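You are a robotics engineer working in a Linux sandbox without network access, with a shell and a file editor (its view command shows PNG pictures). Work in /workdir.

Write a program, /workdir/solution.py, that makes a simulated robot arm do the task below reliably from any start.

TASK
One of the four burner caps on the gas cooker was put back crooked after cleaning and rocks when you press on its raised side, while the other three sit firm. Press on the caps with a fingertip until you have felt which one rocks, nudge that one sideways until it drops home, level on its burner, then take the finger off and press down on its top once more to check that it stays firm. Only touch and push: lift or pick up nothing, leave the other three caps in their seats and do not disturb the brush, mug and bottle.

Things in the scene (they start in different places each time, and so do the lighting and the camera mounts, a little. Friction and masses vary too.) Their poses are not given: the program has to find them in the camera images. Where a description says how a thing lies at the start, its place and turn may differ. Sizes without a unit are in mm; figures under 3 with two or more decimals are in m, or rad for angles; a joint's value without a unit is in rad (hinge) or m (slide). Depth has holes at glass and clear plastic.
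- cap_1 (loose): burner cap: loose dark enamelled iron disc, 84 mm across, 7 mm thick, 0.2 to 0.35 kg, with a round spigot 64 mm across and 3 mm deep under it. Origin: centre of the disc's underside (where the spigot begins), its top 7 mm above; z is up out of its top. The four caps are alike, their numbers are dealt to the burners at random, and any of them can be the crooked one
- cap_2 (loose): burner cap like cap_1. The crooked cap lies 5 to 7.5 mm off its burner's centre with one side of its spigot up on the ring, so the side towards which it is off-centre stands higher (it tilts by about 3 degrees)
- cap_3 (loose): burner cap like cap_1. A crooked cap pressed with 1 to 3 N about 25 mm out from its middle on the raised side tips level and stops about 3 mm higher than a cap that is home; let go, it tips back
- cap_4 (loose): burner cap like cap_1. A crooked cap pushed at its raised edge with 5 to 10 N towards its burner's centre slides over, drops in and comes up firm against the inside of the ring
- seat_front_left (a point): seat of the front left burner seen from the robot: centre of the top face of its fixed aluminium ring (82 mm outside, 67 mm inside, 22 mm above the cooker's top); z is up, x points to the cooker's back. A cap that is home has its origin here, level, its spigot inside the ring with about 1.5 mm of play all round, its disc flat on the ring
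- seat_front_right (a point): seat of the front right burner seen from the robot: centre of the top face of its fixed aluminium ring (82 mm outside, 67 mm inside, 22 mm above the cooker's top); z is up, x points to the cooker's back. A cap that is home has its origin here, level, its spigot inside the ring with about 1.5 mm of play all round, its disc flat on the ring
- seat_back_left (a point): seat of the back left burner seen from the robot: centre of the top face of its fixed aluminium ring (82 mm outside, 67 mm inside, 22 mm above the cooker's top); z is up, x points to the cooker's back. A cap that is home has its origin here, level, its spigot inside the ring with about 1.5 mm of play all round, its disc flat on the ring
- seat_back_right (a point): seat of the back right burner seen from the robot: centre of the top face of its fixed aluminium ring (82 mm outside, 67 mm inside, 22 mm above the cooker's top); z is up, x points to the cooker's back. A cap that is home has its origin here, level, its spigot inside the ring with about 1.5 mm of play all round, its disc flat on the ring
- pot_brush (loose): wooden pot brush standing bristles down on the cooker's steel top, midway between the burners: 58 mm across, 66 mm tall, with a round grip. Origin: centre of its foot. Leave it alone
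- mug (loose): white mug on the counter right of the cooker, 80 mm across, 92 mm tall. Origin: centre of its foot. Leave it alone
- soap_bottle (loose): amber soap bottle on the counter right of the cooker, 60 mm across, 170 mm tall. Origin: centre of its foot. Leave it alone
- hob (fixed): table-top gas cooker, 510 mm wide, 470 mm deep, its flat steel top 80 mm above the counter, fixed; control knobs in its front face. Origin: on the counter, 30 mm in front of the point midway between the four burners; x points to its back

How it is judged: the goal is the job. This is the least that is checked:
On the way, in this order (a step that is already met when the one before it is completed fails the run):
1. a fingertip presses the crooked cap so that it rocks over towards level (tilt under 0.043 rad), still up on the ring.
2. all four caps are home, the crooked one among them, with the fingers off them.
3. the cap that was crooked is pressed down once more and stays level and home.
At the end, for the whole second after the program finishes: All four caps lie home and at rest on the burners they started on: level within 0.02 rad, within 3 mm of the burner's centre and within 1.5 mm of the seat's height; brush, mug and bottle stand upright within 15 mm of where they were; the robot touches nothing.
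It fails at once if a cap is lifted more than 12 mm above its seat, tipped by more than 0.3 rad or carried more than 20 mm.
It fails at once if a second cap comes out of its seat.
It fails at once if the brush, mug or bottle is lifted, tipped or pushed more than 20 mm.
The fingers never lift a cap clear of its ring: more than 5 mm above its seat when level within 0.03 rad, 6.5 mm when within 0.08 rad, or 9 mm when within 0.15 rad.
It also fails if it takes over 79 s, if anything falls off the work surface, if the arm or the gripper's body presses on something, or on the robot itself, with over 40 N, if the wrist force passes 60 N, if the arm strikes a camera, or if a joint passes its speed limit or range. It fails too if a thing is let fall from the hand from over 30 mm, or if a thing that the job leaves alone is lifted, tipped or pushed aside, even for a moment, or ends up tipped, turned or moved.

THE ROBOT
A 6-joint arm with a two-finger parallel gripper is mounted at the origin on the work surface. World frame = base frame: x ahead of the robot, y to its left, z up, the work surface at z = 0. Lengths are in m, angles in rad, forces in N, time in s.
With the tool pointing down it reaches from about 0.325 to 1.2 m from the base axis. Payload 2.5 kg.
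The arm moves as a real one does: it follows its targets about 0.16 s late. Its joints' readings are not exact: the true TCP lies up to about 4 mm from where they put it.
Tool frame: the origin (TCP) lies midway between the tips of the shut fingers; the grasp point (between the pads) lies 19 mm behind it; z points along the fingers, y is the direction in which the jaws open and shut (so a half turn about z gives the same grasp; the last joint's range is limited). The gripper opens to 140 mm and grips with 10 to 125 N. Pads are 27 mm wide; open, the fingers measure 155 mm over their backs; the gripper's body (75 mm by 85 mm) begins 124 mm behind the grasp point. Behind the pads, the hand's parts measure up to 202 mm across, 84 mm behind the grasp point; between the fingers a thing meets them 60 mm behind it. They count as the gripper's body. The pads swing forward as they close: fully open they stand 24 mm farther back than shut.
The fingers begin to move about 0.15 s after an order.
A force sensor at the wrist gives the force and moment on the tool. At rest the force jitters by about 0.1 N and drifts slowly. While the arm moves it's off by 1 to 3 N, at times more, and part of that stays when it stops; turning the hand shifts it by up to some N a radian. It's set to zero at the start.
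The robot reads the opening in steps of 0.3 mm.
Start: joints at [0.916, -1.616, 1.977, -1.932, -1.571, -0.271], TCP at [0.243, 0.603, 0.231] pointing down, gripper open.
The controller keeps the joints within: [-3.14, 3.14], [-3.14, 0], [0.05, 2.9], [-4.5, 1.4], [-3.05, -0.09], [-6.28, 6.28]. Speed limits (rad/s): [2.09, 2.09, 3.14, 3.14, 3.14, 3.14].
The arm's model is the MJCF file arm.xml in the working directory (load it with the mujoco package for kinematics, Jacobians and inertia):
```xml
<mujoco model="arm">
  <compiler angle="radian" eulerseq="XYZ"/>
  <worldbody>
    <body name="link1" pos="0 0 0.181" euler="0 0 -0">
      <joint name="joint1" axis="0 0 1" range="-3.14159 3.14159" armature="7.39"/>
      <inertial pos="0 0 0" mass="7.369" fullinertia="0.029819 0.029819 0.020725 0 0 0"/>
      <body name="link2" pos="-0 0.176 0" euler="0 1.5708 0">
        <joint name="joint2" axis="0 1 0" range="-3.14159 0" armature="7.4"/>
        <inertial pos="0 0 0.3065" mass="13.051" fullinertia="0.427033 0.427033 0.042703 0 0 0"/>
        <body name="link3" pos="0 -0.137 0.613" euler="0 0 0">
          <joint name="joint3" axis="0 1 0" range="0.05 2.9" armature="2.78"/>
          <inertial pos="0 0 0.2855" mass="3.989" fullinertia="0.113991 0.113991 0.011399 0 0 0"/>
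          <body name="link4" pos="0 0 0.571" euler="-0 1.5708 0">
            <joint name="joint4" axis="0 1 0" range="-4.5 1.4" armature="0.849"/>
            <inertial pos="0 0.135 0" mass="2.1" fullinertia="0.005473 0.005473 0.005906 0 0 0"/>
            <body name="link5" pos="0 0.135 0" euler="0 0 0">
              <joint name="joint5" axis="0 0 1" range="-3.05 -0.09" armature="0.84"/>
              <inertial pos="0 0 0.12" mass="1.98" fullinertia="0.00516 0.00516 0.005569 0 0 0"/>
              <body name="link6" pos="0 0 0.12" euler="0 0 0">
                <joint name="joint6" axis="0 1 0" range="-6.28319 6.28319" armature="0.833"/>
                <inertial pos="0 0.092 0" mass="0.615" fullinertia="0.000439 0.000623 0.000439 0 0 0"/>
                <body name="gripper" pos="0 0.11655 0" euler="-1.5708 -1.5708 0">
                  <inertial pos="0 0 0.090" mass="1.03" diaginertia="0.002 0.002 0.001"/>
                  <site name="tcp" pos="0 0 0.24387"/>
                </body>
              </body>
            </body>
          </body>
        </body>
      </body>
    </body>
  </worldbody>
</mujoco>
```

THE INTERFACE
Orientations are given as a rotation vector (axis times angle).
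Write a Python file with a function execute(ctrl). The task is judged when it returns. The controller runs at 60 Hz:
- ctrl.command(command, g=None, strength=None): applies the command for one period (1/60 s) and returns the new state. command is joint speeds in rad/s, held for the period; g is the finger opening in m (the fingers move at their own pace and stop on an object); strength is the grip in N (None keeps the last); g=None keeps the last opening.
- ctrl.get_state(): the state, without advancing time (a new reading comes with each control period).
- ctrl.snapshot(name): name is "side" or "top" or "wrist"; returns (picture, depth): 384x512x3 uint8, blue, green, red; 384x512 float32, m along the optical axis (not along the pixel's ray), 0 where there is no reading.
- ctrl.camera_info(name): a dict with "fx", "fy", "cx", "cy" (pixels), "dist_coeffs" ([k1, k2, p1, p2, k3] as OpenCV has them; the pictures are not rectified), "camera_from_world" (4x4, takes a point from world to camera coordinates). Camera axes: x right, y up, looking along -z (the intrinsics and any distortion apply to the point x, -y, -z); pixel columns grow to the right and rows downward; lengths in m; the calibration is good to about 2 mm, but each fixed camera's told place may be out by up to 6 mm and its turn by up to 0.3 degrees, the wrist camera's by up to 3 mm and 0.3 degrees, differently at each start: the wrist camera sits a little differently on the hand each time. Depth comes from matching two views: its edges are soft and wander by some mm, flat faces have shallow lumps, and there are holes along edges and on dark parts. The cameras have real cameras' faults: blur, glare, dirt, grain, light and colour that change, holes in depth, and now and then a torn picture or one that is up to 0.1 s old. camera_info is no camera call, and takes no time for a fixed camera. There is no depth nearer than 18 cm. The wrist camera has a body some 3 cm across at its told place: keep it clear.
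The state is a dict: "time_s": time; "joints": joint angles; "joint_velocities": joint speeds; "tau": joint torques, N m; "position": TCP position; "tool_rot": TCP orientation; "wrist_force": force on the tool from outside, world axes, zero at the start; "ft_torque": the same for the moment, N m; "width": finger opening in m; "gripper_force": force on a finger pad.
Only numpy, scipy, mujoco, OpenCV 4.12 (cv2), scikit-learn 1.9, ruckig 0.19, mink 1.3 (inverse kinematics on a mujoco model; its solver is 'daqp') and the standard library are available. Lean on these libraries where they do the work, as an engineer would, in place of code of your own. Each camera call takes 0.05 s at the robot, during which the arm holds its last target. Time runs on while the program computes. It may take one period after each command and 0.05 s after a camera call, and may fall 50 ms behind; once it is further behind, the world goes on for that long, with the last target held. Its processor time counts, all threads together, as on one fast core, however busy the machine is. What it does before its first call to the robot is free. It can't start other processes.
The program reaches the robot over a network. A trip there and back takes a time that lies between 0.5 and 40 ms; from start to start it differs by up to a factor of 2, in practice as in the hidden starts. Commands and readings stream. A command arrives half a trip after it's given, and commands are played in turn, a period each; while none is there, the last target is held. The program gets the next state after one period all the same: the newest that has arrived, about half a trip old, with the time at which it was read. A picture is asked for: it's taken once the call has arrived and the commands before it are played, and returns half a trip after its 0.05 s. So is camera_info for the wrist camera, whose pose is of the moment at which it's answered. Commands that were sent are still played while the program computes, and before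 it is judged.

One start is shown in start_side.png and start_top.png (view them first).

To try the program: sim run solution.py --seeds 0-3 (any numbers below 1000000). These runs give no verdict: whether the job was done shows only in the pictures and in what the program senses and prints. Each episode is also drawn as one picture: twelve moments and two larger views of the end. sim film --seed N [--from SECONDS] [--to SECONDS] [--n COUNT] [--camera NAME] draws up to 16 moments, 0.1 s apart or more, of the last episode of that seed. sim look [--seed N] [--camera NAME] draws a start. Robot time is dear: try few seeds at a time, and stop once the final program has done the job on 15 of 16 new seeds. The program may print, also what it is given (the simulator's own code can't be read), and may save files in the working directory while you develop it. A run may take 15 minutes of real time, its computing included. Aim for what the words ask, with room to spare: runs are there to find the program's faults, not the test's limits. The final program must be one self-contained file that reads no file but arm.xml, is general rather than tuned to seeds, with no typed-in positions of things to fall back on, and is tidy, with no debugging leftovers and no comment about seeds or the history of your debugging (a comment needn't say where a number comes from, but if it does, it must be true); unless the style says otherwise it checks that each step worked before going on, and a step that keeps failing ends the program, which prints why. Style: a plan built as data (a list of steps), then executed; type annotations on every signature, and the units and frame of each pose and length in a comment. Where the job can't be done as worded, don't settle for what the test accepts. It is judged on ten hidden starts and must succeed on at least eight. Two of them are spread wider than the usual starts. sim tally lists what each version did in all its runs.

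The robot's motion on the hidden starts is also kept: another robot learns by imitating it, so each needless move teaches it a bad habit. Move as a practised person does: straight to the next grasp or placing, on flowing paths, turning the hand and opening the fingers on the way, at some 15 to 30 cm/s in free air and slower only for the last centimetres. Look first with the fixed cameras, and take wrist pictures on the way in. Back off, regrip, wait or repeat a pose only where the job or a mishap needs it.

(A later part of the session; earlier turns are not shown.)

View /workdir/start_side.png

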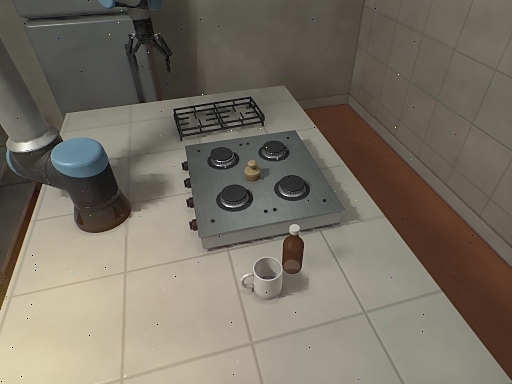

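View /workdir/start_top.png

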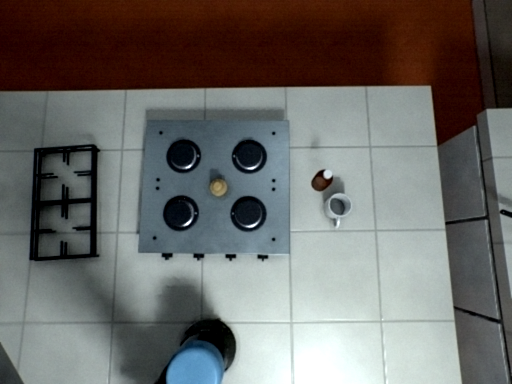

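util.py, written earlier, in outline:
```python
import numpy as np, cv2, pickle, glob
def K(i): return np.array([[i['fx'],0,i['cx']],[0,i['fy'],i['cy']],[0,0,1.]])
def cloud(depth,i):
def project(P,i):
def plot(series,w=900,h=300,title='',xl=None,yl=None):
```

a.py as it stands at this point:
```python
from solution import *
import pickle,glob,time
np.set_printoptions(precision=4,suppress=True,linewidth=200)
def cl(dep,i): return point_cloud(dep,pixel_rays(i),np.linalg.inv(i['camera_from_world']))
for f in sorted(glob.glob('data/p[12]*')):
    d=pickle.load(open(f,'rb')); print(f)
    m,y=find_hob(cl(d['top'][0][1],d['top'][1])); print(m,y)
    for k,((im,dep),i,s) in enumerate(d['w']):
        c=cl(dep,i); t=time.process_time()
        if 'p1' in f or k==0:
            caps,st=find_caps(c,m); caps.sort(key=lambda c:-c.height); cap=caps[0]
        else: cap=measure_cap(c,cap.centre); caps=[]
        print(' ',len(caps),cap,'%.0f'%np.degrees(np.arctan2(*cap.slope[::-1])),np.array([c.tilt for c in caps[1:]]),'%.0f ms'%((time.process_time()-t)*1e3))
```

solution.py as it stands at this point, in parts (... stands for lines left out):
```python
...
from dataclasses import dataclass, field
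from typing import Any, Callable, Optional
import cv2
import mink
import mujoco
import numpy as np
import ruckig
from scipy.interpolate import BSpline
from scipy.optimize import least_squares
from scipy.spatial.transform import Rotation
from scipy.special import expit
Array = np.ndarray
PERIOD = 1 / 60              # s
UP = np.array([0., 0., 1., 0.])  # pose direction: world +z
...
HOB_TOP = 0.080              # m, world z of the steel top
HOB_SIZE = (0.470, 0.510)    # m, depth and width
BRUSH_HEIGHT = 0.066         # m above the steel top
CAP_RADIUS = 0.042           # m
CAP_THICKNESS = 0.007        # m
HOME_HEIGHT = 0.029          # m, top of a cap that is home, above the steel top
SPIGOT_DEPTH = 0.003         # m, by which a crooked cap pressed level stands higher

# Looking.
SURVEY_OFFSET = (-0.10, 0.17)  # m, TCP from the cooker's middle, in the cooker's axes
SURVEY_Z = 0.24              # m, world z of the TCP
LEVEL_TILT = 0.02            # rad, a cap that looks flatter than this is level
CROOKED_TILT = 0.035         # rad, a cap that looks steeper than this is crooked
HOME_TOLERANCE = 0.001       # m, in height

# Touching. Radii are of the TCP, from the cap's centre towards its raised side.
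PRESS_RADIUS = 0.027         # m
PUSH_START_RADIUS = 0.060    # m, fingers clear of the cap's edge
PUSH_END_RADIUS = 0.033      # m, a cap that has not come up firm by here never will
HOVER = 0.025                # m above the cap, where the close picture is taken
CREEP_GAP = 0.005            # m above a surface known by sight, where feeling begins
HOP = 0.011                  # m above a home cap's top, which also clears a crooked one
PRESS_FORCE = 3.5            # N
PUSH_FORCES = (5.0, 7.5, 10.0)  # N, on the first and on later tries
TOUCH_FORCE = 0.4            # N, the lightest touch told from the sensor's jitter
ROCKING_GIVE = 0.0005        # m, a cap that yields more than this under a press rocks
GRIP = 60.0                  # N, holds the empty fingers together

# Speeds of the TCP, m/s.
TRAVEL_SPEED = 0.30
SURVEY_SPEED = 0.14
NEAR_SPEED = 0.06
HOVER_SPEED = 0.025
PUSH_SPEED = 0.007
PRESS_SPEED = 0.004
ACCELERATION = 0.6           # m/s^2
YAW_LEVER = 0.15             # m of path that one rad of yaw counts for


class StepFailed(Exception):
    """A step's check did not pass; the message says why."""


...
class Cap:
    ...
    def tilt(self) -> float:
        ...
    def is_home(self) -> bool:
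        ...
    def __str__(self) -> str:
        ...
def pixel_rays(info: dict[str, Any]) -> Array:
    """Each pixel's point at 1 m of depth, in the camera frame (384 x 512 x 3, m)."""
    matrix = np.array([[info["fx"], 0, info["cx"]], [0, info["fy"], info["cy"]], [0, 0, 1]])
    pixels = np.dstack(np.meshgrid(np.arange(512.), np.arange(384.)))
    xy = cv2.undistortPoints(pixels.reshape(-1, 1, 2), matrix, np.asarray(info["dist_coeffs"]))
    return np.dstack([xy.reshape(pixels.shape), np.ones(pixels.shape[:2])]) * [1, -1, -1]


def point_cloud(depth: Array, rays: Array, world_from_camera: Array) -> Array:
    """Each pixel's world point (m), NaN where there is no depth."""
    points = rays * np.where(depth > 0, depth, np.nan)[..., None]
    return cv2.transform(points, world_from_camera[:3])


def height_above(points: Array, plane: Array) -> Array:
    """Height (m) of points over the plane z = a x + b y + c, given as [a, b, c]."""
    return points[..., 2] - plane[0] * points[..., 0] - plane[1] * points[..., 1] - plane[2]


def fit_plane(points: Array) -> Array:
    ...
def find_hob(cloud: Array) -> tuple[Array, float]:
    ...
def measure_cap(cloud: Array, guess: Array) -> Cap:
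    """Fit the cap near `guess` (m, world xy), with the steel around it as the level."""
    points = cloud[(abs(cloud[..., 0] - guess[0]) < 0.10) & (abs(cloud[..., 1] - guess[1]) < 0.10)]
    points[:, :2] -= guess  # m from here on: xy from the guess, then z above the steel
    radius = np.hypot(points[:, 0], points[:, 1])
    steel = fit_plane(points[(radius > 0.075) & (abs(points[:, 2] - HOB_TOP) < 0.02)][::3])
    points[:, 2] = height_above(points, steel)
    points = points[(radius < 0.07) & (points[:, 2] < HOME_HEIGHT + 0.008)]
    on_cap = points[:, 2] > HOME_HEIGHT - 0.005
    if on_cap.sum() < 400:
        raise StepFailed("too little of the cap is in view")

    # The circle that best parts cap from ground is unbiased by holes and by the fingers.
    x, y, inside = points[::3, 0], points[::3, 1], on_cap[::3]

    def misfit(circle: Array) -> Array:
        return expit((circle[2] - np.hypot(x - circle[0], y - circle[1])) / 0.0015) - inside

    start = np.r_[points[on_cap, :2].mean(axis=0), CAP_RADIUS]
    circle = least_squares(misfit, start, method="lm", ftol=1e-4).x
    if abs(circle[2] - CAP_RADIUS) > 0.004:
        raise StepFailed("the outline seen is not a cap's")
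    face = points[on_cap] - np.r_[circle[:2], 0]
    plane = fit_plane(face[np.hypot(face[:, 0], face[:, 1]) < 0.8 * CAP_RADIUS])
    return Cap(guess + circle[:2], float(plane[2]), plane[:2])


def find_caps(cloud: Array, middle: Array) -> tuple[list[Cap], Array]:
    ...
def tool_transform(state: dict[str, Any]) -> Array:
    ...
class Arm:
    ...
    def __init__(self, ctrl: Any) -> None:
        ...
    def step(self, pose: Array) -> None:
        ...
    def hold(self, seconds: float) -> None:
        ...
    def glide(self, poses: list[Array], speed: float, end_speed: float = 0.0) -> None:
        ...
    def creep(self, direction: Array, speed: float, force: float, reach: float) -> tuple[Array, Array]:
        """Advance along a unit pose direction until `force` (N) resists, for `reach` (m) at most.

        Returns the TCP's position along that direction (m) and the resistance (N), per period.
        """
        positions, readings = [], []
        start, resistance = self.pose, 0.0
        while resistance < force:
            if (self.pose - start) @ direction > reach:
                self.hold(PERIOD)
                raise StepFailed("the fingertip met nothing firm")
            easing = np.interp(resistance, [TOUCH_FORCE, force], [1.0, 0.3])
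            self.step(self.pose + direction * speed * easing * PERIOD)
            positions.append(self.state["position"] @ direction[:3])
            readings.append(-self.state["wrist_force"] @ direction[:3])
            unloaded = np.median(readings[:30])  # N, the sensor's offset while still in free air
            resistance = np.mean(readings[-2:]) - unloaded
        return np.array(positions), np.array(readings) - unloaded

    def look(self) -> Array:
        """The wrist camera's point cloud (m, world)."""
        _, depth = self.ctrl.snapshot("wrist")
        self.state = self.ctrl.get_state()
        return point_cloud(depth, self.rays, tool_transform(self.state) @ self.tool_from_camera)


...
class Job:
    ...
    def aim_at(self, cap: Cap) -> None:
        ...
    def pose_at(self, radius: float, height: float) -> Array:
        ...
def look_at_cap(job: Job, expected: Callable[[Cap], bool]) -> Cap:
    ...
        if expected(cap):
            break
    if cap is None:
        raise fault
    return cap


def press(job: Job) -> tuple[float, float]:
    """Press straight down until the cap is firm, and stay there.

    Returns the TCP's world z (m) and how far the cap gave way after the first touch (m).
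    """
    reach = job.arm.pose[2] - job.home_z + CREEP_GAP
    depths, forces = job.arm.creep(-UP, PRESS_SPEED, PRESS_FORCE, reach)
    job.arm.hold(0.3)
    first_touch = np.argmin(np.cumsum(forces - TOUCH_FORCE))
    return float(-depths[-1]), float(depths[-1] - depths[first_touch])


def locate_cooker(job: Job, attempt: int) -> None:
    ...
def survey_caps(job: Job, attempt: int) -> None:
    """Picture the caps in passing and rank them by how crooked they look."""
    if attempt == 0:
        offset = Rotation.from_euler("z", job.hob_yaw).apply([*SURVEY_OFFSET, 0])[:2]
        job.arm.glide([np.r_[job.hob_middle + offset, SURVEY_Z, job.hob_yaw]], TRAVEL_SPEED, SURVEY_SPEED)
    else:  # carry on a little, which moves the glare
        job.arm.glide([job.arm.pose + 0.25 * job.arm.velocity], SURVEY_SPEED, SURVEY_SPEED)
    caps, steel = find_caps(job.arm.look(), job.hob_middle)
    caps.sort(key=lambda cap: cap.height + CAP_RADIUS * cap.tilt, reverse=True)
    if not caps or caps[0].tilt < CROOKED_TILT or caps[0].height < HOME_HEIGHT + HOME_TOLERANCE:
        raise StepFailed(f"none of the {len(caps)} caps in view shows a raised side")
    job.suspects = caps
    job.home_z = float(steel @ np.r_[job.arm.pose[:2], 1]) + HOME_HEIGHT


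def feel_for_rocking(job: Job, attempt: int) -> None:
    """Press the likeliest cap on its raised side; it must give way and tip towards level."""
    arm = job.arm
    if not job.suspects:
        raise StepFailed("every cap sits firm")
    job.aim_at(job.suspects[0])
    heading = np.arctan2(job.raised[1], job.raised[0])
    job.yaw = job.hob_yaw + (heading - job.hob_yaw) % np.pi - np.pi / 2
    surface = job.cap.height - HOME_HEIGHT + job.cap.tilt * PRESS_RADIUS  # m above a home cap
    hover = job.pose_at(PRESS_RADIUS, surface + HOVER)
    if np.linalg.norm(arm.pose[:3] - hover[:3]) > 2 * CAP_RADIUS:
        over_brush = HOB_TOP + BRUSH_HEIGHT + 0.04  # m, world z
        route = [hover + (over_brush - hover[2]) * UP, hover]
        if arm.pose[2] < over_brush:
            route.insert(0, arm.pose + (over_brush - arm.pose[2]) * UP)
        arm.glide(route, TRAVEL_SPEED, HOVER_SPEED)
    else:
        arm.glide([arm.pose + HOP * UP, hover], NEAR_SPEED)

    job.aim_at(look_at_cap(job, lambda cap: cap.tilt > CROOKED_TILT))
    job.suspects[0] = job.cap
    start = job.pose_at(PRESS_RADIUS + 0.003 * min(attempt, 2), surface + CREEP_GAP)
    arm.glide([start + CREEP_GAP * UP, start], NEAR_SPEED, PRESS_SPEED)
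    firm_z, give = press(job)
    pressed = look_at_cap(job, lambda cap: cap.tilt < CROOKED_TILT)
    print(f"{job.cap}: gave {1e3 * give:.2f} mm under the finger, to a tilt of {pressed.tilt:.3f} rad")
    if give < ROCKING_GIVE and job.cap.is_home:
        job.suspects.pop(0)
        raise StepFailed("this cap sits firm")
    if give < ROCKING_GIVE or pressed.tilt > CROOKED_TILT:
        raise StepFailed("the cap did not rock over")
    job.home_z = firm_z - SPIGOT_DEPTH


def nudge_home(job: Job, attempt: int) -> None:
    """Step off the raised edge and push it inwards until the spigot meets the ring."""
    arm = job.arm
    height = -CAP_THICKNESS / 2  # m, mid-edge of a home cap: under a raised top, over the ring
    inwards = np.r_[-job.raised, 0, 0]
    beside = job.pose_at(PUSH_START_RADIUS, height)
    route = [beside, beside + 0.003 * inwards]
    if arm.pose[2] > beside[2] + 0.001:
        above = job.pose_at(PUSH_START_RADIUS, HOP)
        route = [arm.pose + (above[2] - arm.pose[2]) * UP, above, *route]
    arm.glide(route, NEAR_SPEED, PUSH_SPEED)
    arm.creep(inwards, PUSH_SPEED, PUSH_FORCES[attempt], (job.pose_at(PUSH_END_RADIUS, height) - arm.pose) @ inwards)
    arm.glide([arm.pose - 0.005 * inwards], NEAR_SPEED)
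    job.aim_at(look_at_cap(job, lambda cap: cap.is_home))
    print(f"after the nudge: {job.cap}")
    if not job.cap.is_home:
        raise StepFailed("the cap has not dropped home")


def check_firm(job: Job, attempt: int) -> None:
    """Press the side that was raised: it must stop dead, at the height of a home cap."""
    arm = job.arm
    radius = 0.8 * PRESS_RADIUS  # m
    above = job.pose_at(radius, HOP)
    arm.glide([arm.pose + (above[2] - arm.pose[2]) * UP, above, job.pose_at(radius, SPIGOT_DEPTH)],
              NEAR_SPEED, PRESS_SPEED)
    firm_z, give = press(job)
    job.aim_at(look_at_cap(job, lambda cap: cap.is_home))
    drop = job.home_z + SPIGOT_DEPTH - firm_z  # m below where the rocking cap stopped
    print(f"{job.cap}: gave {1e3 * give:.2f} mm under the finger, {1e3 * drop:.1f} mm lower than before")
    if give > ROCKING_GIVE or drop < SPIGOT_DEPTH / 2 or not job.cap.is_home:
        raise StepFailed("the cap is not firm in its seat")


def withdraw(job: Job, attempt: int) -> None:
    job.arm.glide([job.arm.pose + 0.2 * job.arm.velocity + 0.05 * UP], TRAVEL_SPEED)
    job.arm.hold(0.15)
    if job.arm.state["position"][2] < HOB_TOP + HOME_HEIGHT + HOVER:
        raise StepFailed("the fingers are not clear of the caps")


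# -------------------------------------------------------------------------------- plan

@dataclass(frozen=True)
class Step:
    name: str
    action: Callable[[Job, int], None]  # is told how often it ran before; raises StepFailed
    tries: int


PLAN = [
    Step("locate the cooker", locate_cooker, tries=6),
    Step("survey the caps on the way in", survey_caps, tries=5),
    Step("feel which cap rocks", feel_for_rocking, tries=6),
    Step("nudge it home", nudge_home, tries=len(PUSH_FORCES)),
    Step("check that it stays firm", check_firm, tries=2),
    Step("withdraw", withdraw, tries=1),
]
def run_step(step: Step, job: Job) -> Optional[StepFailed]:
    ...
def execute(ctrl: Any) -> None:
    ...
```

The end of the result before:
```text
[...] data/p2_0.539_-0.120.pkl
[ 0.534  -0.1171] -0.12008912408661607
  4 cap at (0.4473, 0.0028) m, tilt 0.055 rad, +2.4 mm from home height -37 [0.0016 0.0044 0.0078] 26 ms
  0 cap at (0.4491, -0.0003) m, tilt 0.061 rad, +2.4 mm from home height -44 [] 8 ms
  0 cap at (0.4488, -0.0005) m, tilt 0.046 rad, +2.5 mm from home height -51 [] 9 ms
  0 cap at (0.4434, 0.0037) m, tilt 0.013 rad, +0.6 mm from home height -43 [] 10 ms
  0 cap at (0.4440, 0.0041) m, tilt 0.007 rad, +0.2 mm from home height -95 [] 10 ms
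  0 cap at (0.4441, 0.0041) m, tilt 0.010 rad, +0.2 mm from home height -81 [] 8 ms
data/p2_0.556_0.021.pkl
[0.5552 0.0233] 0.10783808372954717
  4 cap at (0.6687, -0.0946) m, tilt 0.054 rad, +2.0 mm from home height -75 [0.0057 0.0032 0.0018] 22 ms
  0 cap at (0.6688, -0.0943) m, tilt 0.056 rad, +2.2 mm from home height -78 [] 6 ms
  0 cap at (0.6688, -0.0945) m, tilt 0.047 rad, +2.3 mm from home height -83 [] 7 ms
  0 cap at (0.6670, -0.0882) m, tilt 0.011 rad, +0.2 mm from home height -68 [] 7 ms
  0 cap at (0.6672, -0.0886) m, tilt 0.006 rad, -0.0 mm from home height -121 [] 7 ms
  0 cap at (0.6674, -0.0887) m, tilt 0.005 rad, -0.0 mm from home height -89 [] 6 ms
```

```bash
cd /workdir; python - <<'E'
s=open('solution.py').read()
s=s.replace('''    xy = cv2.undistortPoints(pixels.reshape(-1, 1, 2), matrix, np.asarray(info["dist_coeffs"]))
''','''    until = (cv2.TERM_CRITERIA_COUNT | cv2.TERM_CRITERIA_EPS, 30, 0.05)
    xy = cv2.undistortPointsIter(pixels.reshape(-1, 1, 2), matrix, np.asarray(info["dist_coeffs"]),
                                 None, None, until)
''')
s=s.replace('''def height_above(''','''def without_tall_things(cloud: Array) -> Array:
    """Blank out what stands above the caps, such as the fingers, with its soft depth edges."""
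    tall = cloud[..., 2] > HOB_TOP + HOME_HEIGHT + 0.015
    cloud[cv2.dilate(tall.astype(np.uint8), np.ones((11, 11))) > 0] = np.nan
    return cloud


def height_above(''')
s=s.replace('''    plane = fit_plane(face[np.hypot(face[:, 0], face[:, 1]) < 0.8 * CAP_RADIUS])
''','''    face = face[np.hypot(face[:, 0], face[:, 1]) < 0.8 * CAP_RADIUS]
    plane = fit_plane(face)
    if np.linalg.eigvalsh(np.cov(face[:, :2].T))[0] < 0.010 ** 2:
        raise StepFailed("only a sliver of the cap is in view")
''')
s=s.replace('''        return point_cloud(depth, self.rays, tool_transform(self.state) @ self.tool_from_camera)
''','''        world_from_camera = tool_transform(self.state) @ self.tool_from_camera
        return without_tall_things(point_cloud(depth, self.rays, world_from_camera))
''')
open('solution.py','w').write(s)
E
sed -i 's/c=cl(dep,i); t=/c=without_tall_things(cl(dep,i)); t=/' a.py; OMP_NUM_THREADS=1 python a.py
cat > rec_tail.py <<'E'

_execute = execute
def execute(ctrl):
    import pickle
    class Rec:
        def __init__(s): s.log=[]; s.snaps=[]; s.info={}
        def get_state(s): return ctrl.get_state()
        def camera_info(s,n): s.info[n]=ctrl.camera_info(n); s.info['s0']=s.info.get('s0',ctrl.get_state()); return s.info[n]
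        def snapshot(s,n):
            a=ctrl.get_state(); r=ctrl.snapshot(n); s.snaps.append((n,r,a,ctrl.get_state())); return r
        def command(s,c,**k):
            st=ctrl.command(c,**k); s.log.append(np.r_[st['time_s'],st['position'],st['wrist_force'],c,st['joints']]); return st
    r=Rec(); creeps=[]; oc=Arm.creep
    def cr(self,*a):
        o=oc(self,*a); creeps.append(o); return o
    Arm.creep=cr
    try: _execute(r)
    finally:
        Arm.creep=oc
        import time
        f='data/r_%d.pkl'%(time.time()*1e3%1e9); print(f)
        pickle.dump(dict(log=np.array(r.log),snaps=r.snaps,info=r.info,creeps=creeps),open(f,'wb'))
E
cat solution.py rec_tail.py > rec.py; sim run rec.py --seeds 0-3
cat > v.py <<'E'
from util import *
import sys
rows=[]
for f in sorted(glob.glob('data/r_*'))[-int(sys.argv[1]):]:
    d=pickle.load(open(f,'rb')); L=d['log']; t=L[:,0]; k=np.r_[True,np.diff(t)>1e-4]; L=L[k]; t=L[:,0]; C=d['creeps']
    rows.append(np.hstack([plot([(t,L[:,4]),(t,L[:,5]),(t,L[:,6])],500,250,f),plot([(t[2:],np.linalg.norm(L[2:,1:4]-L[:-2,1:4],axis=1)/(t[2:]-t[:-2])),(t,L[:,3])],600,250,'speed, z'),
     plot([((c[0]-c[0][-1])*1e3,c[1]) for c in C if -.13<c[0][-1]<-.09 and np.ptp(c[0])<.011],450,250,'press'),plot([((c[0]-c[0][-1])*1e3,c[1]) for c in C[1:-1] or C],400,250,'push')]))
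cv2.imwrite('pics/a.png',np.vstack(rows))
E
python v.py 4
```

View /workdir/pics/a.png

```text
data/p1_0.521_-0.013.pkl
[ 0.5182 -0.0108] 0.01963567189007377
  3 cap at (0.4213, -0.1287) m, tilt 0.054 rad, +2.3 mm from home height -72 [0.001  0.0059] 28 ms
  4 cap at (0.4214, -0.1310) m, tilt 0.057 rad, +2.2 mm from home height -71 [0.0019 0.0019 0.0048] 25 ms
  3 cap at (0.4238, -0.1307) m, tilt 0.056 rad, +2.2 mm from home height -70 [0.0036 0.0006] 42 ms
  3 cap at (0.4212, -0.1304) m, tilt 0.054 rad, +2.2 mm from home height -72 [0.001  0.0081] 38 ms
  2 cap at (0.6182, 0.1089) m, tilt 0.002 rad, +0.1 mm from home height -101 [0.0019] 21 ms
  3 cap at (0.4198, 0.1067) m, tilt 0.006 rad, +0.1 mm from home height -149 [0.0015 0.0005] 27 ms
data/p1_0.539_-0.120.pkl
[ 0.534  -0.1171] -0.12008273249999987
  3 cap at (0.4163, -0.2224) m, tilt 0.006 rad, +0.2 mm from home height 136 [0.0032 0.0021] 28 ms
  4 cap at (0.4490, 0.0046) m, tilt 0.056 rad, +2.3 mm from home height -41 [0.0042 0.003  0.0005] 25 ms
  2 cap at (0.4497, 0.0049) m, tilt 0.059 rad, +2.2 mm from home height -37 [0.0034] 37 ms
  3 cap at (0.4479, 0.0021) m, tilt 0.057 rad, +2.4 mm from home height -44 [0.0031 0.0048] 37 ms
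  2 cap at (0.6436, -0.0172) m, tilt 0.005 rad, +0.1 mm from home height -140 [0.0013] 18 ms
  3 cap at (0.4467, 0.0075) m, tilt 0.066 rad, +1.9 mm from home height -42 [0.004  0.0041] 27 ms
data/p1_0.556_0.021.pkl
[0.5552 0.0233] 0.10784104649625989
  3 cap at (0.6699, -0.0959) m, tilt 0.054 rad, +2.3 mm from home height -76 [0.0057 0.0011] 26 ms
  4 cap at (0.6705, -0.0958) m, tilt 0.054 rad, +2.2 mm from home height -83 [0.0035 0.0071 0.0012] 25 ms
  3 cap at (0.4474, 0.1195) m, tilt 0.001 rad, +0.1 mm from home height 139 [0.0044 0.0008] 39 ms
  2 cap at (0.4455, 0.1188) m, tilt 0.005 rad, +0.1 mm from home height 119 [0.0013] 35 ms
  3 cap at (0.6683, -0.0948) m, tilt 0.055 rad, +2.1 mm from home height -72 [0.0035 0.0041] 27 ms
  2 cap at (0.6692, -0.0943) m, tilt 0.053 rad, +2.2 mm from home height -79 [0.0003] 28 ms
data/p1_0.582_0.033.pkl
[0.5796 0.0375] -0.09765199190269848
  3 cap at (0.6582, -0.0942) m, tilt 0.000 rad, +0.1 mm from home height -12 [0.004  0.0022] 31 ms
  4 cap at (0.4830, 0.1535) m, tilt 0.056 rad, +2.3 mm from home height -117 [0.0096 0.0042 0.0039] 28 ms
  2 cap at (0.4852, 0.1539) m, tilt 0.057 rad, +2.1 mm from home height -119 [0.0026] 41 ms
  3 cap at (0.4813, 0.1511) m, tilt 0.057 rad, +2.4 mm from home height -116 [0.0037 0.0053] 34 ms
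  2 cap at (0.6836, 0.1366) m, tilt 0.002 rad, +0.1 mm from home height 16 [0.0017] 18 ms
  3 cap at (0.4841, 0.1568) m, tilt 0.062 rad, +2.1 mm from home height -116 [0.0012 0.0009] 29 ms
data/p2_0.539_-0.120.pkl
[ 0.534  -0.1171] -0.12008273249999987
  4 cap at (0.4477, 0.0030) m, tilt 0.055 rad, +2.4 mm from home height -38 [0.0009 0.0043 0.0081] 26 ms
  0 cap at (0.4492, -0.0000) m, tilt 0.059 rad, +2.4 mm from home height -43 [] 7 ms
  0 cap at (0.4489, -0.0005) m, tilt 0.043 rad, +2.4 mm from home height -46 [] 9 ms
  0 cap at (0.4434, 0.0042) m, tilt 0.013 rad, +0.6 mm from home height -42 [] 9 ms
  0 cap at (0.4441, 0.0042) m, tilt 0.005 rad, +0.2 mm from home height -104 [] 8 ms
  0 cap at (0.4441, 0.0043) m, tilt 0.008 rad, +0.2 mm from home height -81 [] 6 ms
data/p2_0.556_0.021.pkl
[0.5552 0.0233] 0.10784104649625989
  4 cap at (0.6687, -0.0942) m, tilt 0.055 rad, +2.1 mm from home height -75 [0.0059 0.003  0.0022] 29 ms
  0 cap at (0.6692, -0.0941) m, tilt 0.056 rad, +2.2 mm from home height -77 [] 8 ms
  0 cap at (0.6687, -0.0947) m, tilt 0.044 rad, +2.2 mm from home height -79 [] 8 ms
  0 cap at (0.6669, -0.0880) m, tilt 0.011 rad, +0.2 mm from home height -66 [] 8 ms
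  0 cap at (0.6673, -0.0888) m, tilt 0.003 rad, -0.1 mm from home height -129 [] 8 ms
  0 cap at (0.6679, -0.0885) m, tilt 0.004 rad, -0.0 mm from home height -75 [] 7 ms
seed 0: ran (14.98 s)
  peaks (forces smoothed over 0.04 s; joint_speed as a share of its limit): {'wrist_N': 10.7, 'joint_speed': 0.59}
  printed:
    cap at (0.4484, 0.0001) m, tilt 0.056 rad, +2.3 mm from home height: gave 1.06 mm under the finger, to a tilt of 0.010 rad
    after the nudge: cap at (0.4443, 0.0041) m, tilt 0.002 rad, +0.1 mm from home height
    cap at (0.4443, 0.0044) m, tilt 0.008 rad, +0.2 mm from home height: gave 0.10 mm under the finger, 3.0 mm lower than before
    done: the cap that rocked is home and firm
    data/r_188443425.pkl
seed 1: ran (15.1 s)
  peaks (forces smoothed over 0.04 s; joint_speed as a share of its limit): {'wrist_N': 8.69, 'joint_speed': 0.29}
  printed:
    cap at (0.6696, -0.0946) m, tilt 0.058 rad, +2.1 mm from home height: gave 0.89 mm under the finger, to a tilt of 0.018 rad
    after the nudge: cap at (0.6676, -0.0888) m, tilt 0.001 rad, -0.1 mm from home height
    cap at (0.6682, -0.0884) m, tilt 0.011 rad, +0.1 mm from home height: gave 0.28 mm under the finger, 3.1 mm lower than before
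    done: the cap that rocked is home and firm
    data/r_188442598.pkl
seed 2: ran (14.22 s, 0.05 s of it while the program computed)
  peaks (forces smoothed over 0.04 s; joint_speed as a share of its limit): {'wrist_N': 17.65, 'joint_speed': 0.25}
  printed:
    cap at (0.4821, 0.1532) m, tilt 0.059 rad, +2.4 mm from home height: gave 1.33 mm under the finger, to a tilt of 0.006 rad
    after the nudge: cap at (0.4855, 0.1594) m, tilt 0.002 rad, +0.0 mm from home height
    cap at (0.4858, 0.1599) m, tilt 0.009 rad, +0.1 mm from home height: gave 0.13 mm under the finger, 3.0 mm lower than before
    done: the cap that rocked is home and firm
    data/r_188442147.pkl
seed 3: ran (15.25 s)
  peaks (forces smoothed over 0.04 s; joint_speed as a share of its limit): {'wrist_N': 10.57, 'joint_speed': 0.33}
  printed:
    cap at (0.4232, -0.1311) m, tilt 0.056 rad, +2.2 mm from home height: gave 0.97 mm under the finger, to a tilt of 0.013 rad
    after the nudge: cap at (0.4220, -0.1253) m, tilt 0.003 rad, -0.0 mm from home height
    cap at (0.4218, -0.1250) m, tilt 0.011 rad, +0.2 mm from home height: gave 0.11 mm under the finger, 3.0 mm lower than before
    done: the cap that rocked is home and firm
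    data/r_188442345.pkl
seed 0 drawn, picture: /workdir/pics/film_14_0.png
seed 1 drawn, picture: /workdir/pics/film_14_1.png
seed 2 drawn, picture: /workdir/pics/film_14_2.png
seed 3 drawn, picture: /workdir/pics/film_14_3.png
4 run
```

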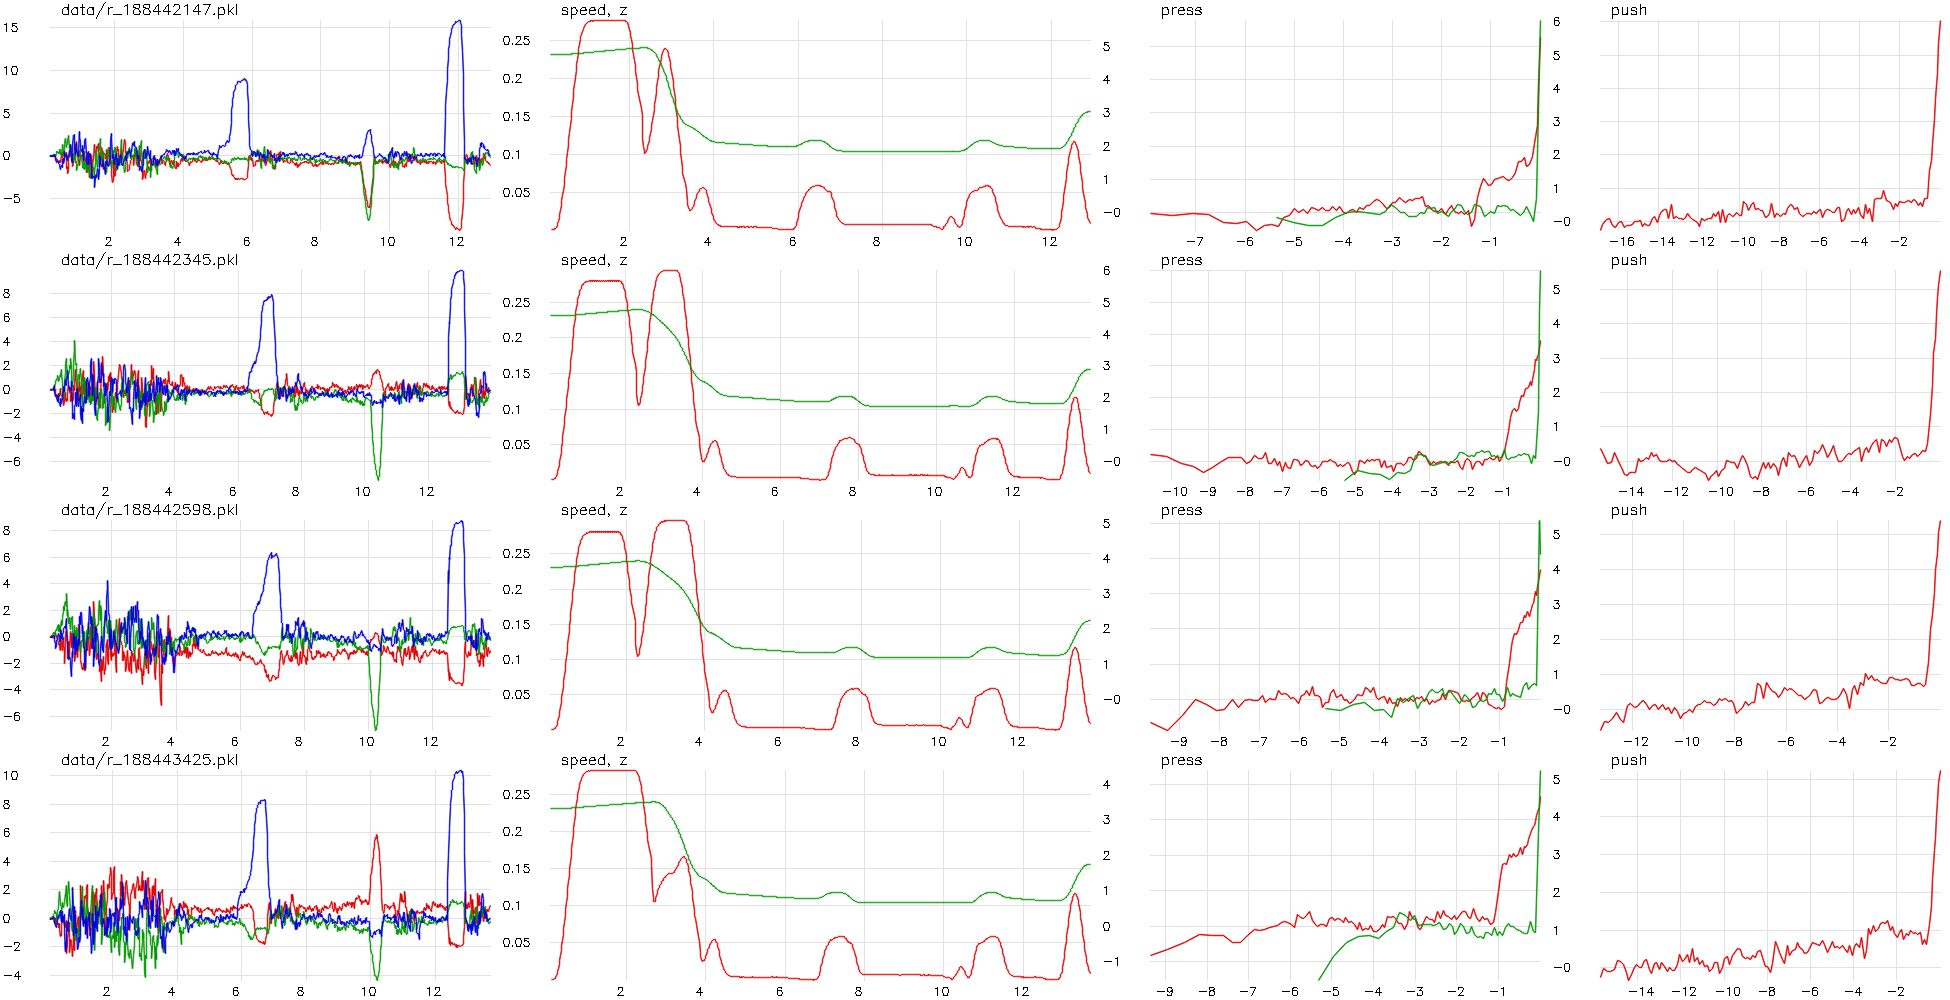

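```bash
cd /workdir; python - <<'E'
s=open('solution.py').read()
def rep(a,b):
    global s
    assert s.count(a)==1,a
    s=s.replace(a,b)
rep('''SURVEY_OFFSET = (-0.10, 0.17)  # m, TCP from the cooker's middle, in the cooker's axes
''','''# m, TCP xy from the cooker's middle in the cooker's axes; all but the first are for retries.
SURVEY_OFFSETS = ((-0.105, 0.17), (-0.11, 0.11), (-0.115, 0.05), (-0.115, -0.01), (-0.11, -0.07))
''')
rep('PRESS_RADIUS = 0.027 ','PRESS_RADIUS = 0.028 ')
rep('''HOP = 0.011 ''','''CHECK_GAP = 0.002            # m, the same for a surface known by touch
HOP = 0.011 ''')
rep('PRESS_FORCE = 3.5 ','PRESS_FORCE = 4.5 ')
rep('TOUCH_FORCE = 0.4 ','TOUCH_FORCE = 0.55')
rep('''GRIP = 60.0 ''','''MAX_GIVE = 0.002             # m, more than any cap can yield
GRIP = 60.0 ''')
rep('''PRESS_SPEED = 0.004
''','''PRESS_SPEED = 0.004
CHECK_SPEED = 0.002
''')
rep('easing = np.interp(resistance, [TOUCH_FORCE, force], [1.0, 0.3])','easing = np.interp(resistance, [TOUCH_FORCE, force / 2], [1.0, 0.35])')
rep('def press(job: Job) -> tuple[float, float]:\n    """Press straight down until','def press(job: Job, speed: float) -> tuple[float, float]:\n    """Press straight down at `speed` (m/s) until')
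rep('creep(-UP, PRESS_SPEED, PRESS_FORCE, reach)','creep(-UP, speed, PRESS_FORCE, reach)')
rep('''    first_touch = np.argmin(np.cumsum(forces - TOUCH_FORCE))
    return float(-depths[-1]), float(depths[-1] - depths[first_touch])
''','''    to_go = depths[-1] - depths  # m
    near = to_go < MAX_GIVE
    if np.sum(~near) >= 30:  # zero the force afresh, just short of the cap
        forces -= np.median(forces[~near][-30:])
    first_touch = np.argmin(np.cumsum(forces[near] - TOUCH_FORCE))
    return float(-depths[-1]), float(to_go[near][first_touch])
''')
rep('''    if attempt == 0:
        offset = Rotation.from_euler("z", job.hob_yaw).apply([*SURVEY_OFFSET, 0])[:2]
        job.arm.glide([np.r_[job.hob_middle + offset, SURVEY_Z, job.hob_yaw]], TRAVEL_SPEED, SURVEY_SPEED)
    else:  # carry on a little, which moves the glare
        job.arm.glide([job.arm.pose + 0.25 * job.arm.velocity], SURVEY_SPEED, SURVEY_SPEED)
''','''    offset = Rotation.from_euler("z", job.hob_yaw).apply([*SURVEY_OFFSETS[attempt], 0])[:2]
    job.arm.glide([np.r_[job.hob_middle + offset, SURVEY_Z, job.hob_yaw]], TRAVEL_SPEED, SURVEY_SPEED)
''')
rep('survey_caps, tries=5','survey_caps, tries=len(SURVEY_OFFSETS)')
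rep('PRESS_RADIUS + 0.003 * min(attempt, 2)','PRESS_RADIUS + 0.002 * min(attempt, 2)')
rep('''    firm_z, give = press(job)
    pressed''','''    firm_z, give = press(job, PRESS_SPEED)
    pressed''')
rep('''job.pose_at(radius, SPIGOT_DEPTH)],
              NEAR_SPEED, PRESS_SPEED)
    firm_z, give = press(job)''','''job.pose_at(radius, CHECK_GAP)],
              NEAR_SPEED, CHECK_SPEED)
    firm_z, give = press(job, CHECK_SPEED)''')
rep('''    arm.creep(inwards, PUSH_SPEED, PUSH_FORCES[attempt], (job.pose_at(PUSH_END_RADIUS, height) - arm.pose) @ inwards)
''','''    reach = (job.pose_at(PUSH_END_RADIUS, height) - arm.pose) @ inwards  # m
    arm.creep(inwards, PUSH_SPEED, PUSH_FORCES[attempt], reach)
''')
open('solution.py','w').write(s)
E
cat solution.py rec_tail.py > rec.py; sim run rec.py --seeds 4-9; python v.py 6
cat > w.py <<'E'
from solution import *
import pickle,glob,sys
rows=[]
for f in sorted(glob.glob('data/r_*'))[-int(sys.argv[1]):]:
    d=pickle.load(open(f,'rb')); i=d['info']['wrist']; rays=pixel_rays(i); M=np.linalg.inv(i['camera_from_world']@tool_transform(d['info']['s0']))
    W=[s for s in d['snaps'] if s[0]=='wrist']; r=[]
    t=d['info']['top']; m,y=find_hob(point_cloud(d['snaps'][0][1][1],pixel_rays(t),np.linalg.inv(t['camera_from_world'])))
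    cl=[point_cloud(s[1][1],rays,tool_transform(s[3])@M) for s in W]
    for k in (0,2):
        h=cv2.applyColorMap(np.clip((np.nan_to_num(cl[k][...,2])-0.07)/0.05*255,0,255).astype(np.uint8),cv2.COLORMAP_JET); h[W[k][1][1]==0]=0
        r+=[W[k][1][0],h]
    caps,st=find_caps(without_tall_things(cl[0]),m); c2=measure_cap(without_tall_things(cl[1]),caps[0].centre)
    print(f,m.round(3),round(y,2),'snaps',len(W),'caps',len(caps),'shift',((c2.centre-caps[0].centre)*1e3).round(1),[round(c.tilt,3) for c in caps],[round(float(np.degrees(np.arctan2(*c.slope[::-1])))) for c in (caps[0],c2)])
    rows.append(cv2.resize(np.hstack(r),None,fx=.75,fy=.75,interpolation=cv2.INTER_AREA))
cv2.imwrite('pics/b.png',np.vstack(rows))
E
python w.py 6
```

View /workdir/pics/a.png

View /workdir/pics/b.png

```text
seed 4: ran (18.76 s, 0.05 s of it while the program computed)
  peaks (forces smoothed over 0.04 s; joint_speed as a share of its limit): {'wrist_N': 6.73, 'joint_speed': 0.28}
  printed:
    'feel which cap rocks', try 1 of 6: only a sliver of the cap is in view
    cap at (0.6485, -0.1579) m, tilt 0.062 rad, +2.5 mm from home height: gave 1.34 mm under the finger, to a tilt of 0.008 rad
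    after the nudge: cap at (0.6440, -0.1613) m, tilt 0.003 rad, +0.2 mm from home height
    cap at (0.6440, -0.1620) m, tilt 0.013 rad, +0.3 mm from home height: gave 0.09 mm under the finger, 3.0 mm lower than before
    done: the cap that rocked is home and firm
    data/r_188681741.pkl
seed 5: ran (14.27 s)
  peaks (forces smoothed over 0.04 s; joint_speed as a share of its limit): {'wrist_N': 9.74, 'joint_speed': 0.36}
  printed:
    cap at (0.6559, 0.2000) m, tilt 0.065 rad, +2.6 mm from home height: gave 1.11 mm under the finger, to a tilt of 0.018 rad
    after the nudge: cap at (0.6593, 0.2020) m, tilt 0.001 rad, +0.2 mm from home height
    cap at (0.6600, 0.2021) m, tilt 0.013 rad, +0.3 mm from home height: gave 0.07 mm under the finger, 3.0 mm lower than before
    done: the cap that rocked is home and firm
    data/r_188673636.pkl
seed 6: ran (15.11 s, 0.05 s of it while the program computed)
  peaks (forces smoothed over 0.04 s; joint_speed as a share of its limit): {'wrist_N': 9.5, 'joint_speed': 0.59}
  printed:
    cap at (0.4631, 0.0717) m, tilt 0.059 rad, +2.5 mm from home height: gave 1.29 mm under the finger, to a tilt of 0.012 rad
    after the nudge: cap at (0.4574, 0.0741) m, tilt 0.004 rad, +0.2 mm from home height
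    cap at (0.4575, 0.0748) m, tilt 0.012 rad, +0.3 mm from home height: gave 0.07 mm under the finger, 2.9 mm lower than before
    done: the cap that rocked is home and firm
    data/r_188674645.pkl
seed 7: ran (15.1 s)
  peaks (forces smoothed over 0.04 s; joint_speed as a share of its limit): {'wrist_N': 11.03, 'joint_speed': 0.55}
  printed:
    cap at (0.4320, -0.0982) m, tilt 0.060 rad, +2.3 mm from home height: gave 0.86 mm under the finger, to a tilt of 0.021 rad
    after the nudge: cap at (0.4363, -0.1000) m, tilt 0.004 rad, +0.2 mm from home height
    cap at (0.4374, -0.0995) m, tilt 0.012 rad, +0.3 mm from home height: gave 0.06 mm under the finger, 3.2 mm lower than before
    done: the cap that rocked is home and firm
    data/r_188674885.pkl
seed 8: ran (15.24 s)
  peaks (forces smoothed over 0.04 s; joint_speed as a share of its limit): {'wrist_N': 7.72, 'joint_speed': 0.26}
  printed:
    cap at (0.4940, -0.0569) m, tilt 0.058 rad, +2.3 mm from home height: gave 1.00 mm under the finger, to a tilt of 0.011 rad
    after the nudge: cap at (0.4901, -0.0590) m, tilt 0.002 rad, +0.0 mm from home height
    cap at (0.4902, -0.0604) m, tilt 0.010 rad, +0.1 mm from home height: gave 0.06 mm under the finger, 3.0 mm lower than before
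    done: the cap that rocked is home and firm
    data/r_188699111.pkl
seed 9: ran (14.75 s)
  peaks (forces smoothed over 0.04 s; joint_speed as a share of its limit): {'wrist_N': 7.6, 'joint_speed': 0.3}
  printed:
    cap at (0.4080, 0.1385) m, tilt 0.057 rad, +2.1 mm from home height: gave 1.26 mm under the finger, to a tilt of 0.013 rad
    after the nudge: cap at (0.4066, 0.1323) m, tilt 0.001 rad, -0.1 mm from home height
    cap at (0.4073, 0.1319) m, tilt 0.007 rad, -0.1 mm from home height: gave 0.09 mm under the finger, 3.0 mm lower than before
    done: the cap that rocked is home and firm
    data/r_188698377.pkl
seed 4 drawn, picture: /workdir/pics/film_20_4.png
seed 5 drawn, picture: /workdir/pics/film_20_5.png
seed 6 drawn, picture: /workdir/pics/film_20_6.png
seed 7 drawn, picture: /workdir/pics/film_20_7.png
seed 8 drawn, picture: /workdir/pics/film_20_8.png
seed 9 drawn, picture: /workdir/pics/film_20_9.png
6 run
data/r_188673636.pkl [0.551 0.094] -0.06 snaps 5 caps 4 shift [-2.8 14.5] [0.052, 0.002, 0.006, 0.001] [-162, -171]
data/r_188674645.pkl [ 0.551 -0.043] -0.03 snaps 6 caps 4 shift [ 0.6 11.4] [0.004, 0.004, 0.057, 0.004] [95, -81]
Traceback (most recent call last):
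  File "/workdir/w.py", line 12, in <module>
    caps,st=find_caps(without_tall_things(cl[0]),m); c2=measure_cap(without_tall_things(cl[1]),caps[0].centre)
                                                        ~~~~~~~~~~~^^^^^^^^^^^^^^^^^^^^^^^^^^^^^^^^^^^^^^^^^^^
  File "/workdir/solution.py", line 164, in measure_cap
    raise StepFailed("too little of the cap is in view")
solution.StepFailed: too little of the cap is in view
```

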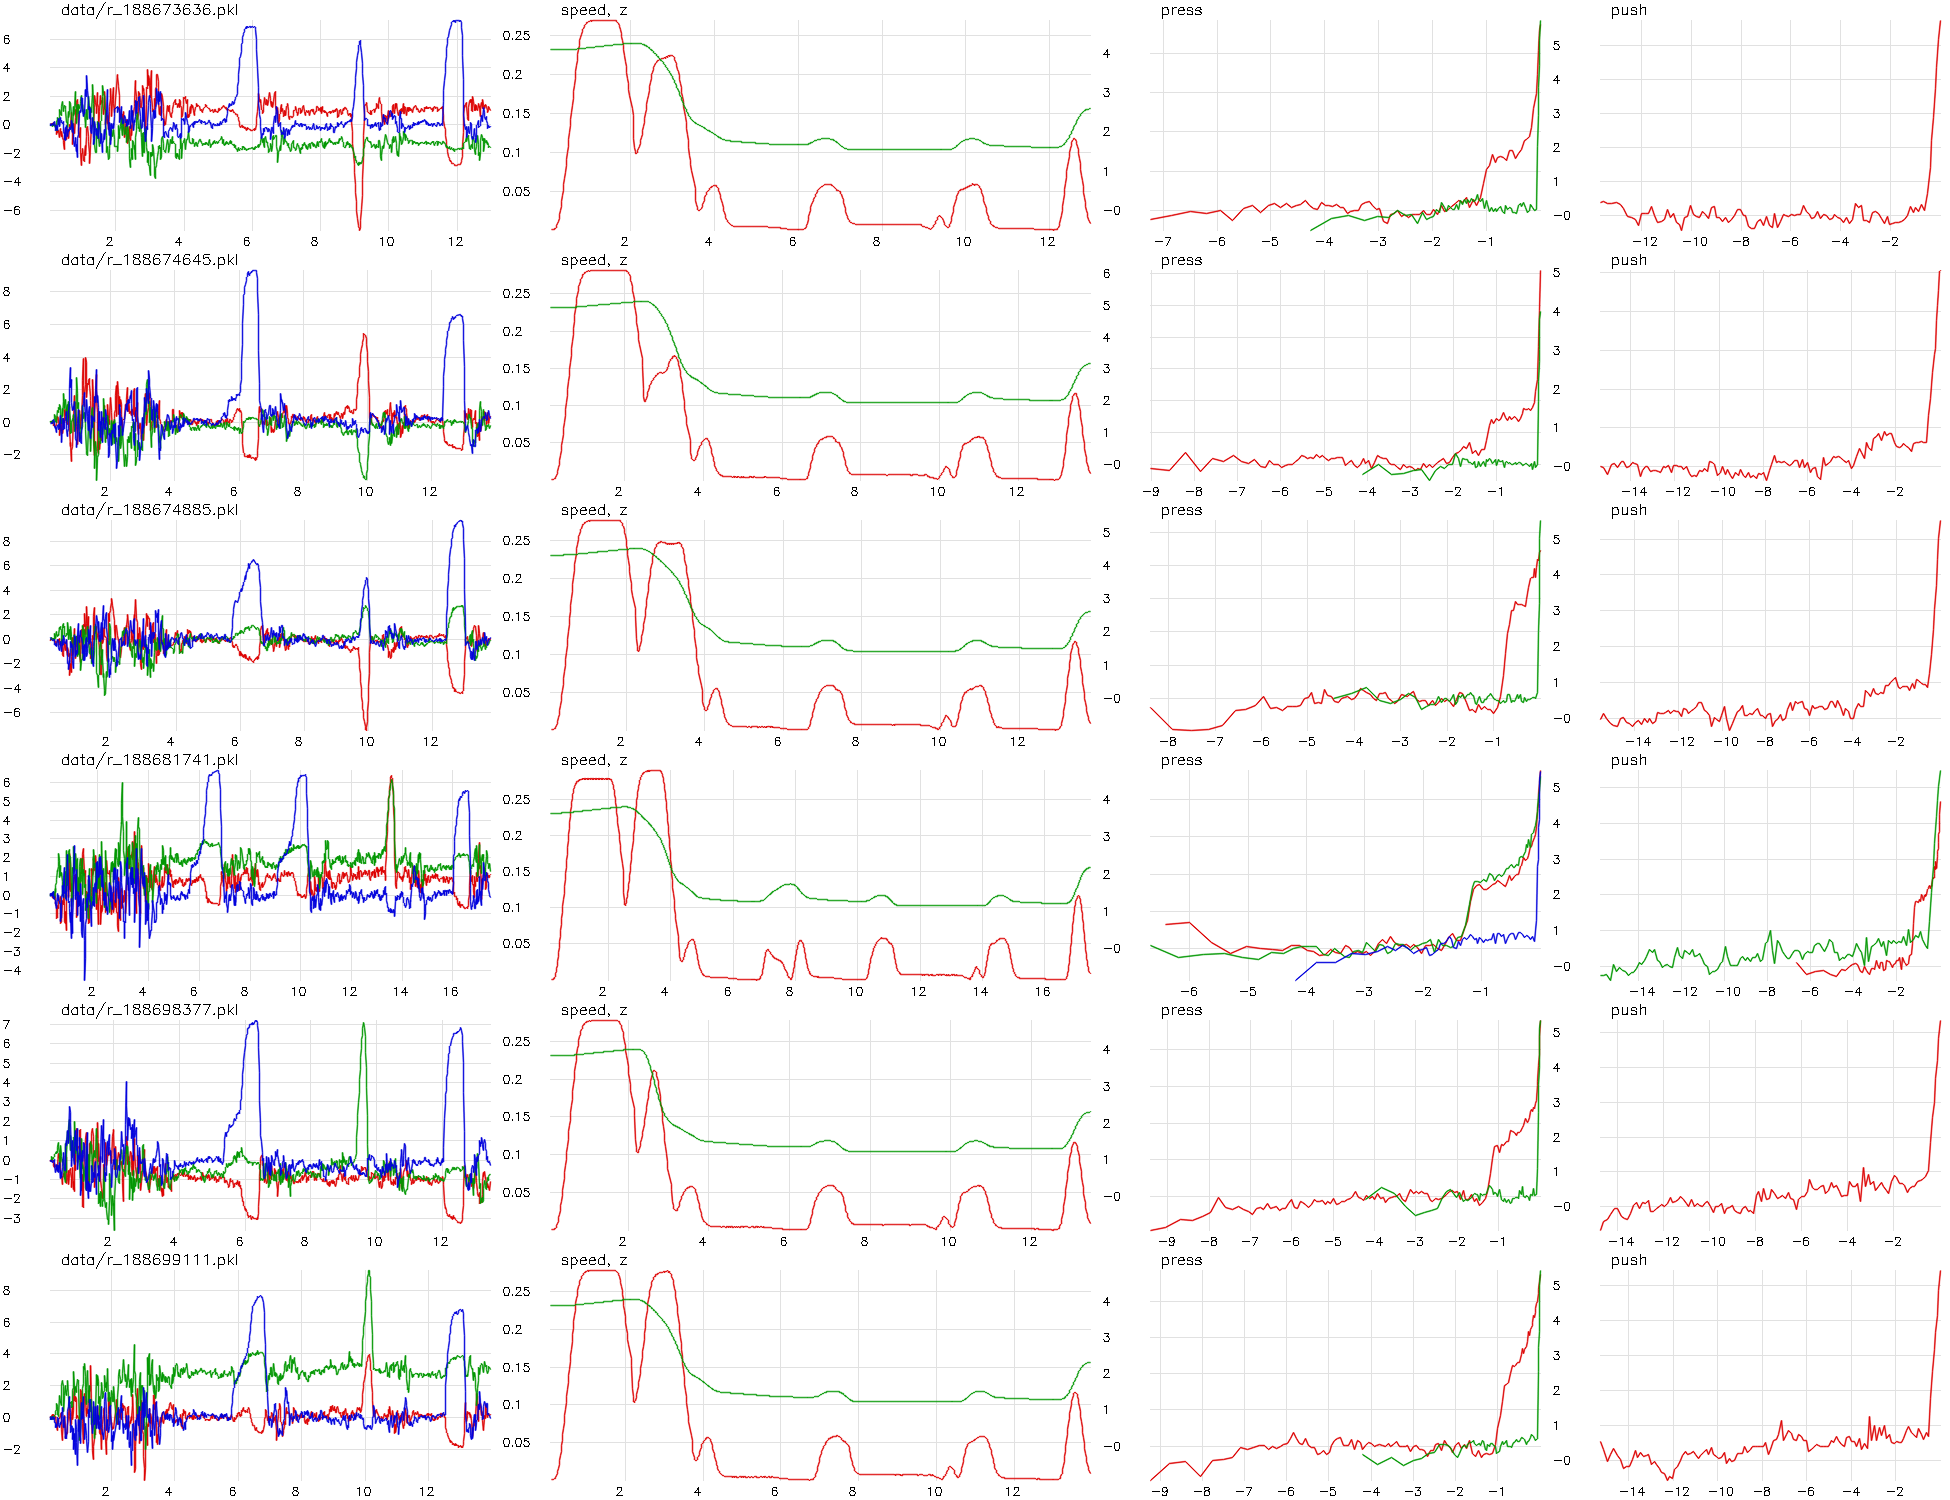

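```text
The path /workdir/pics/b.png does not exist. Please provide a valid path.
```

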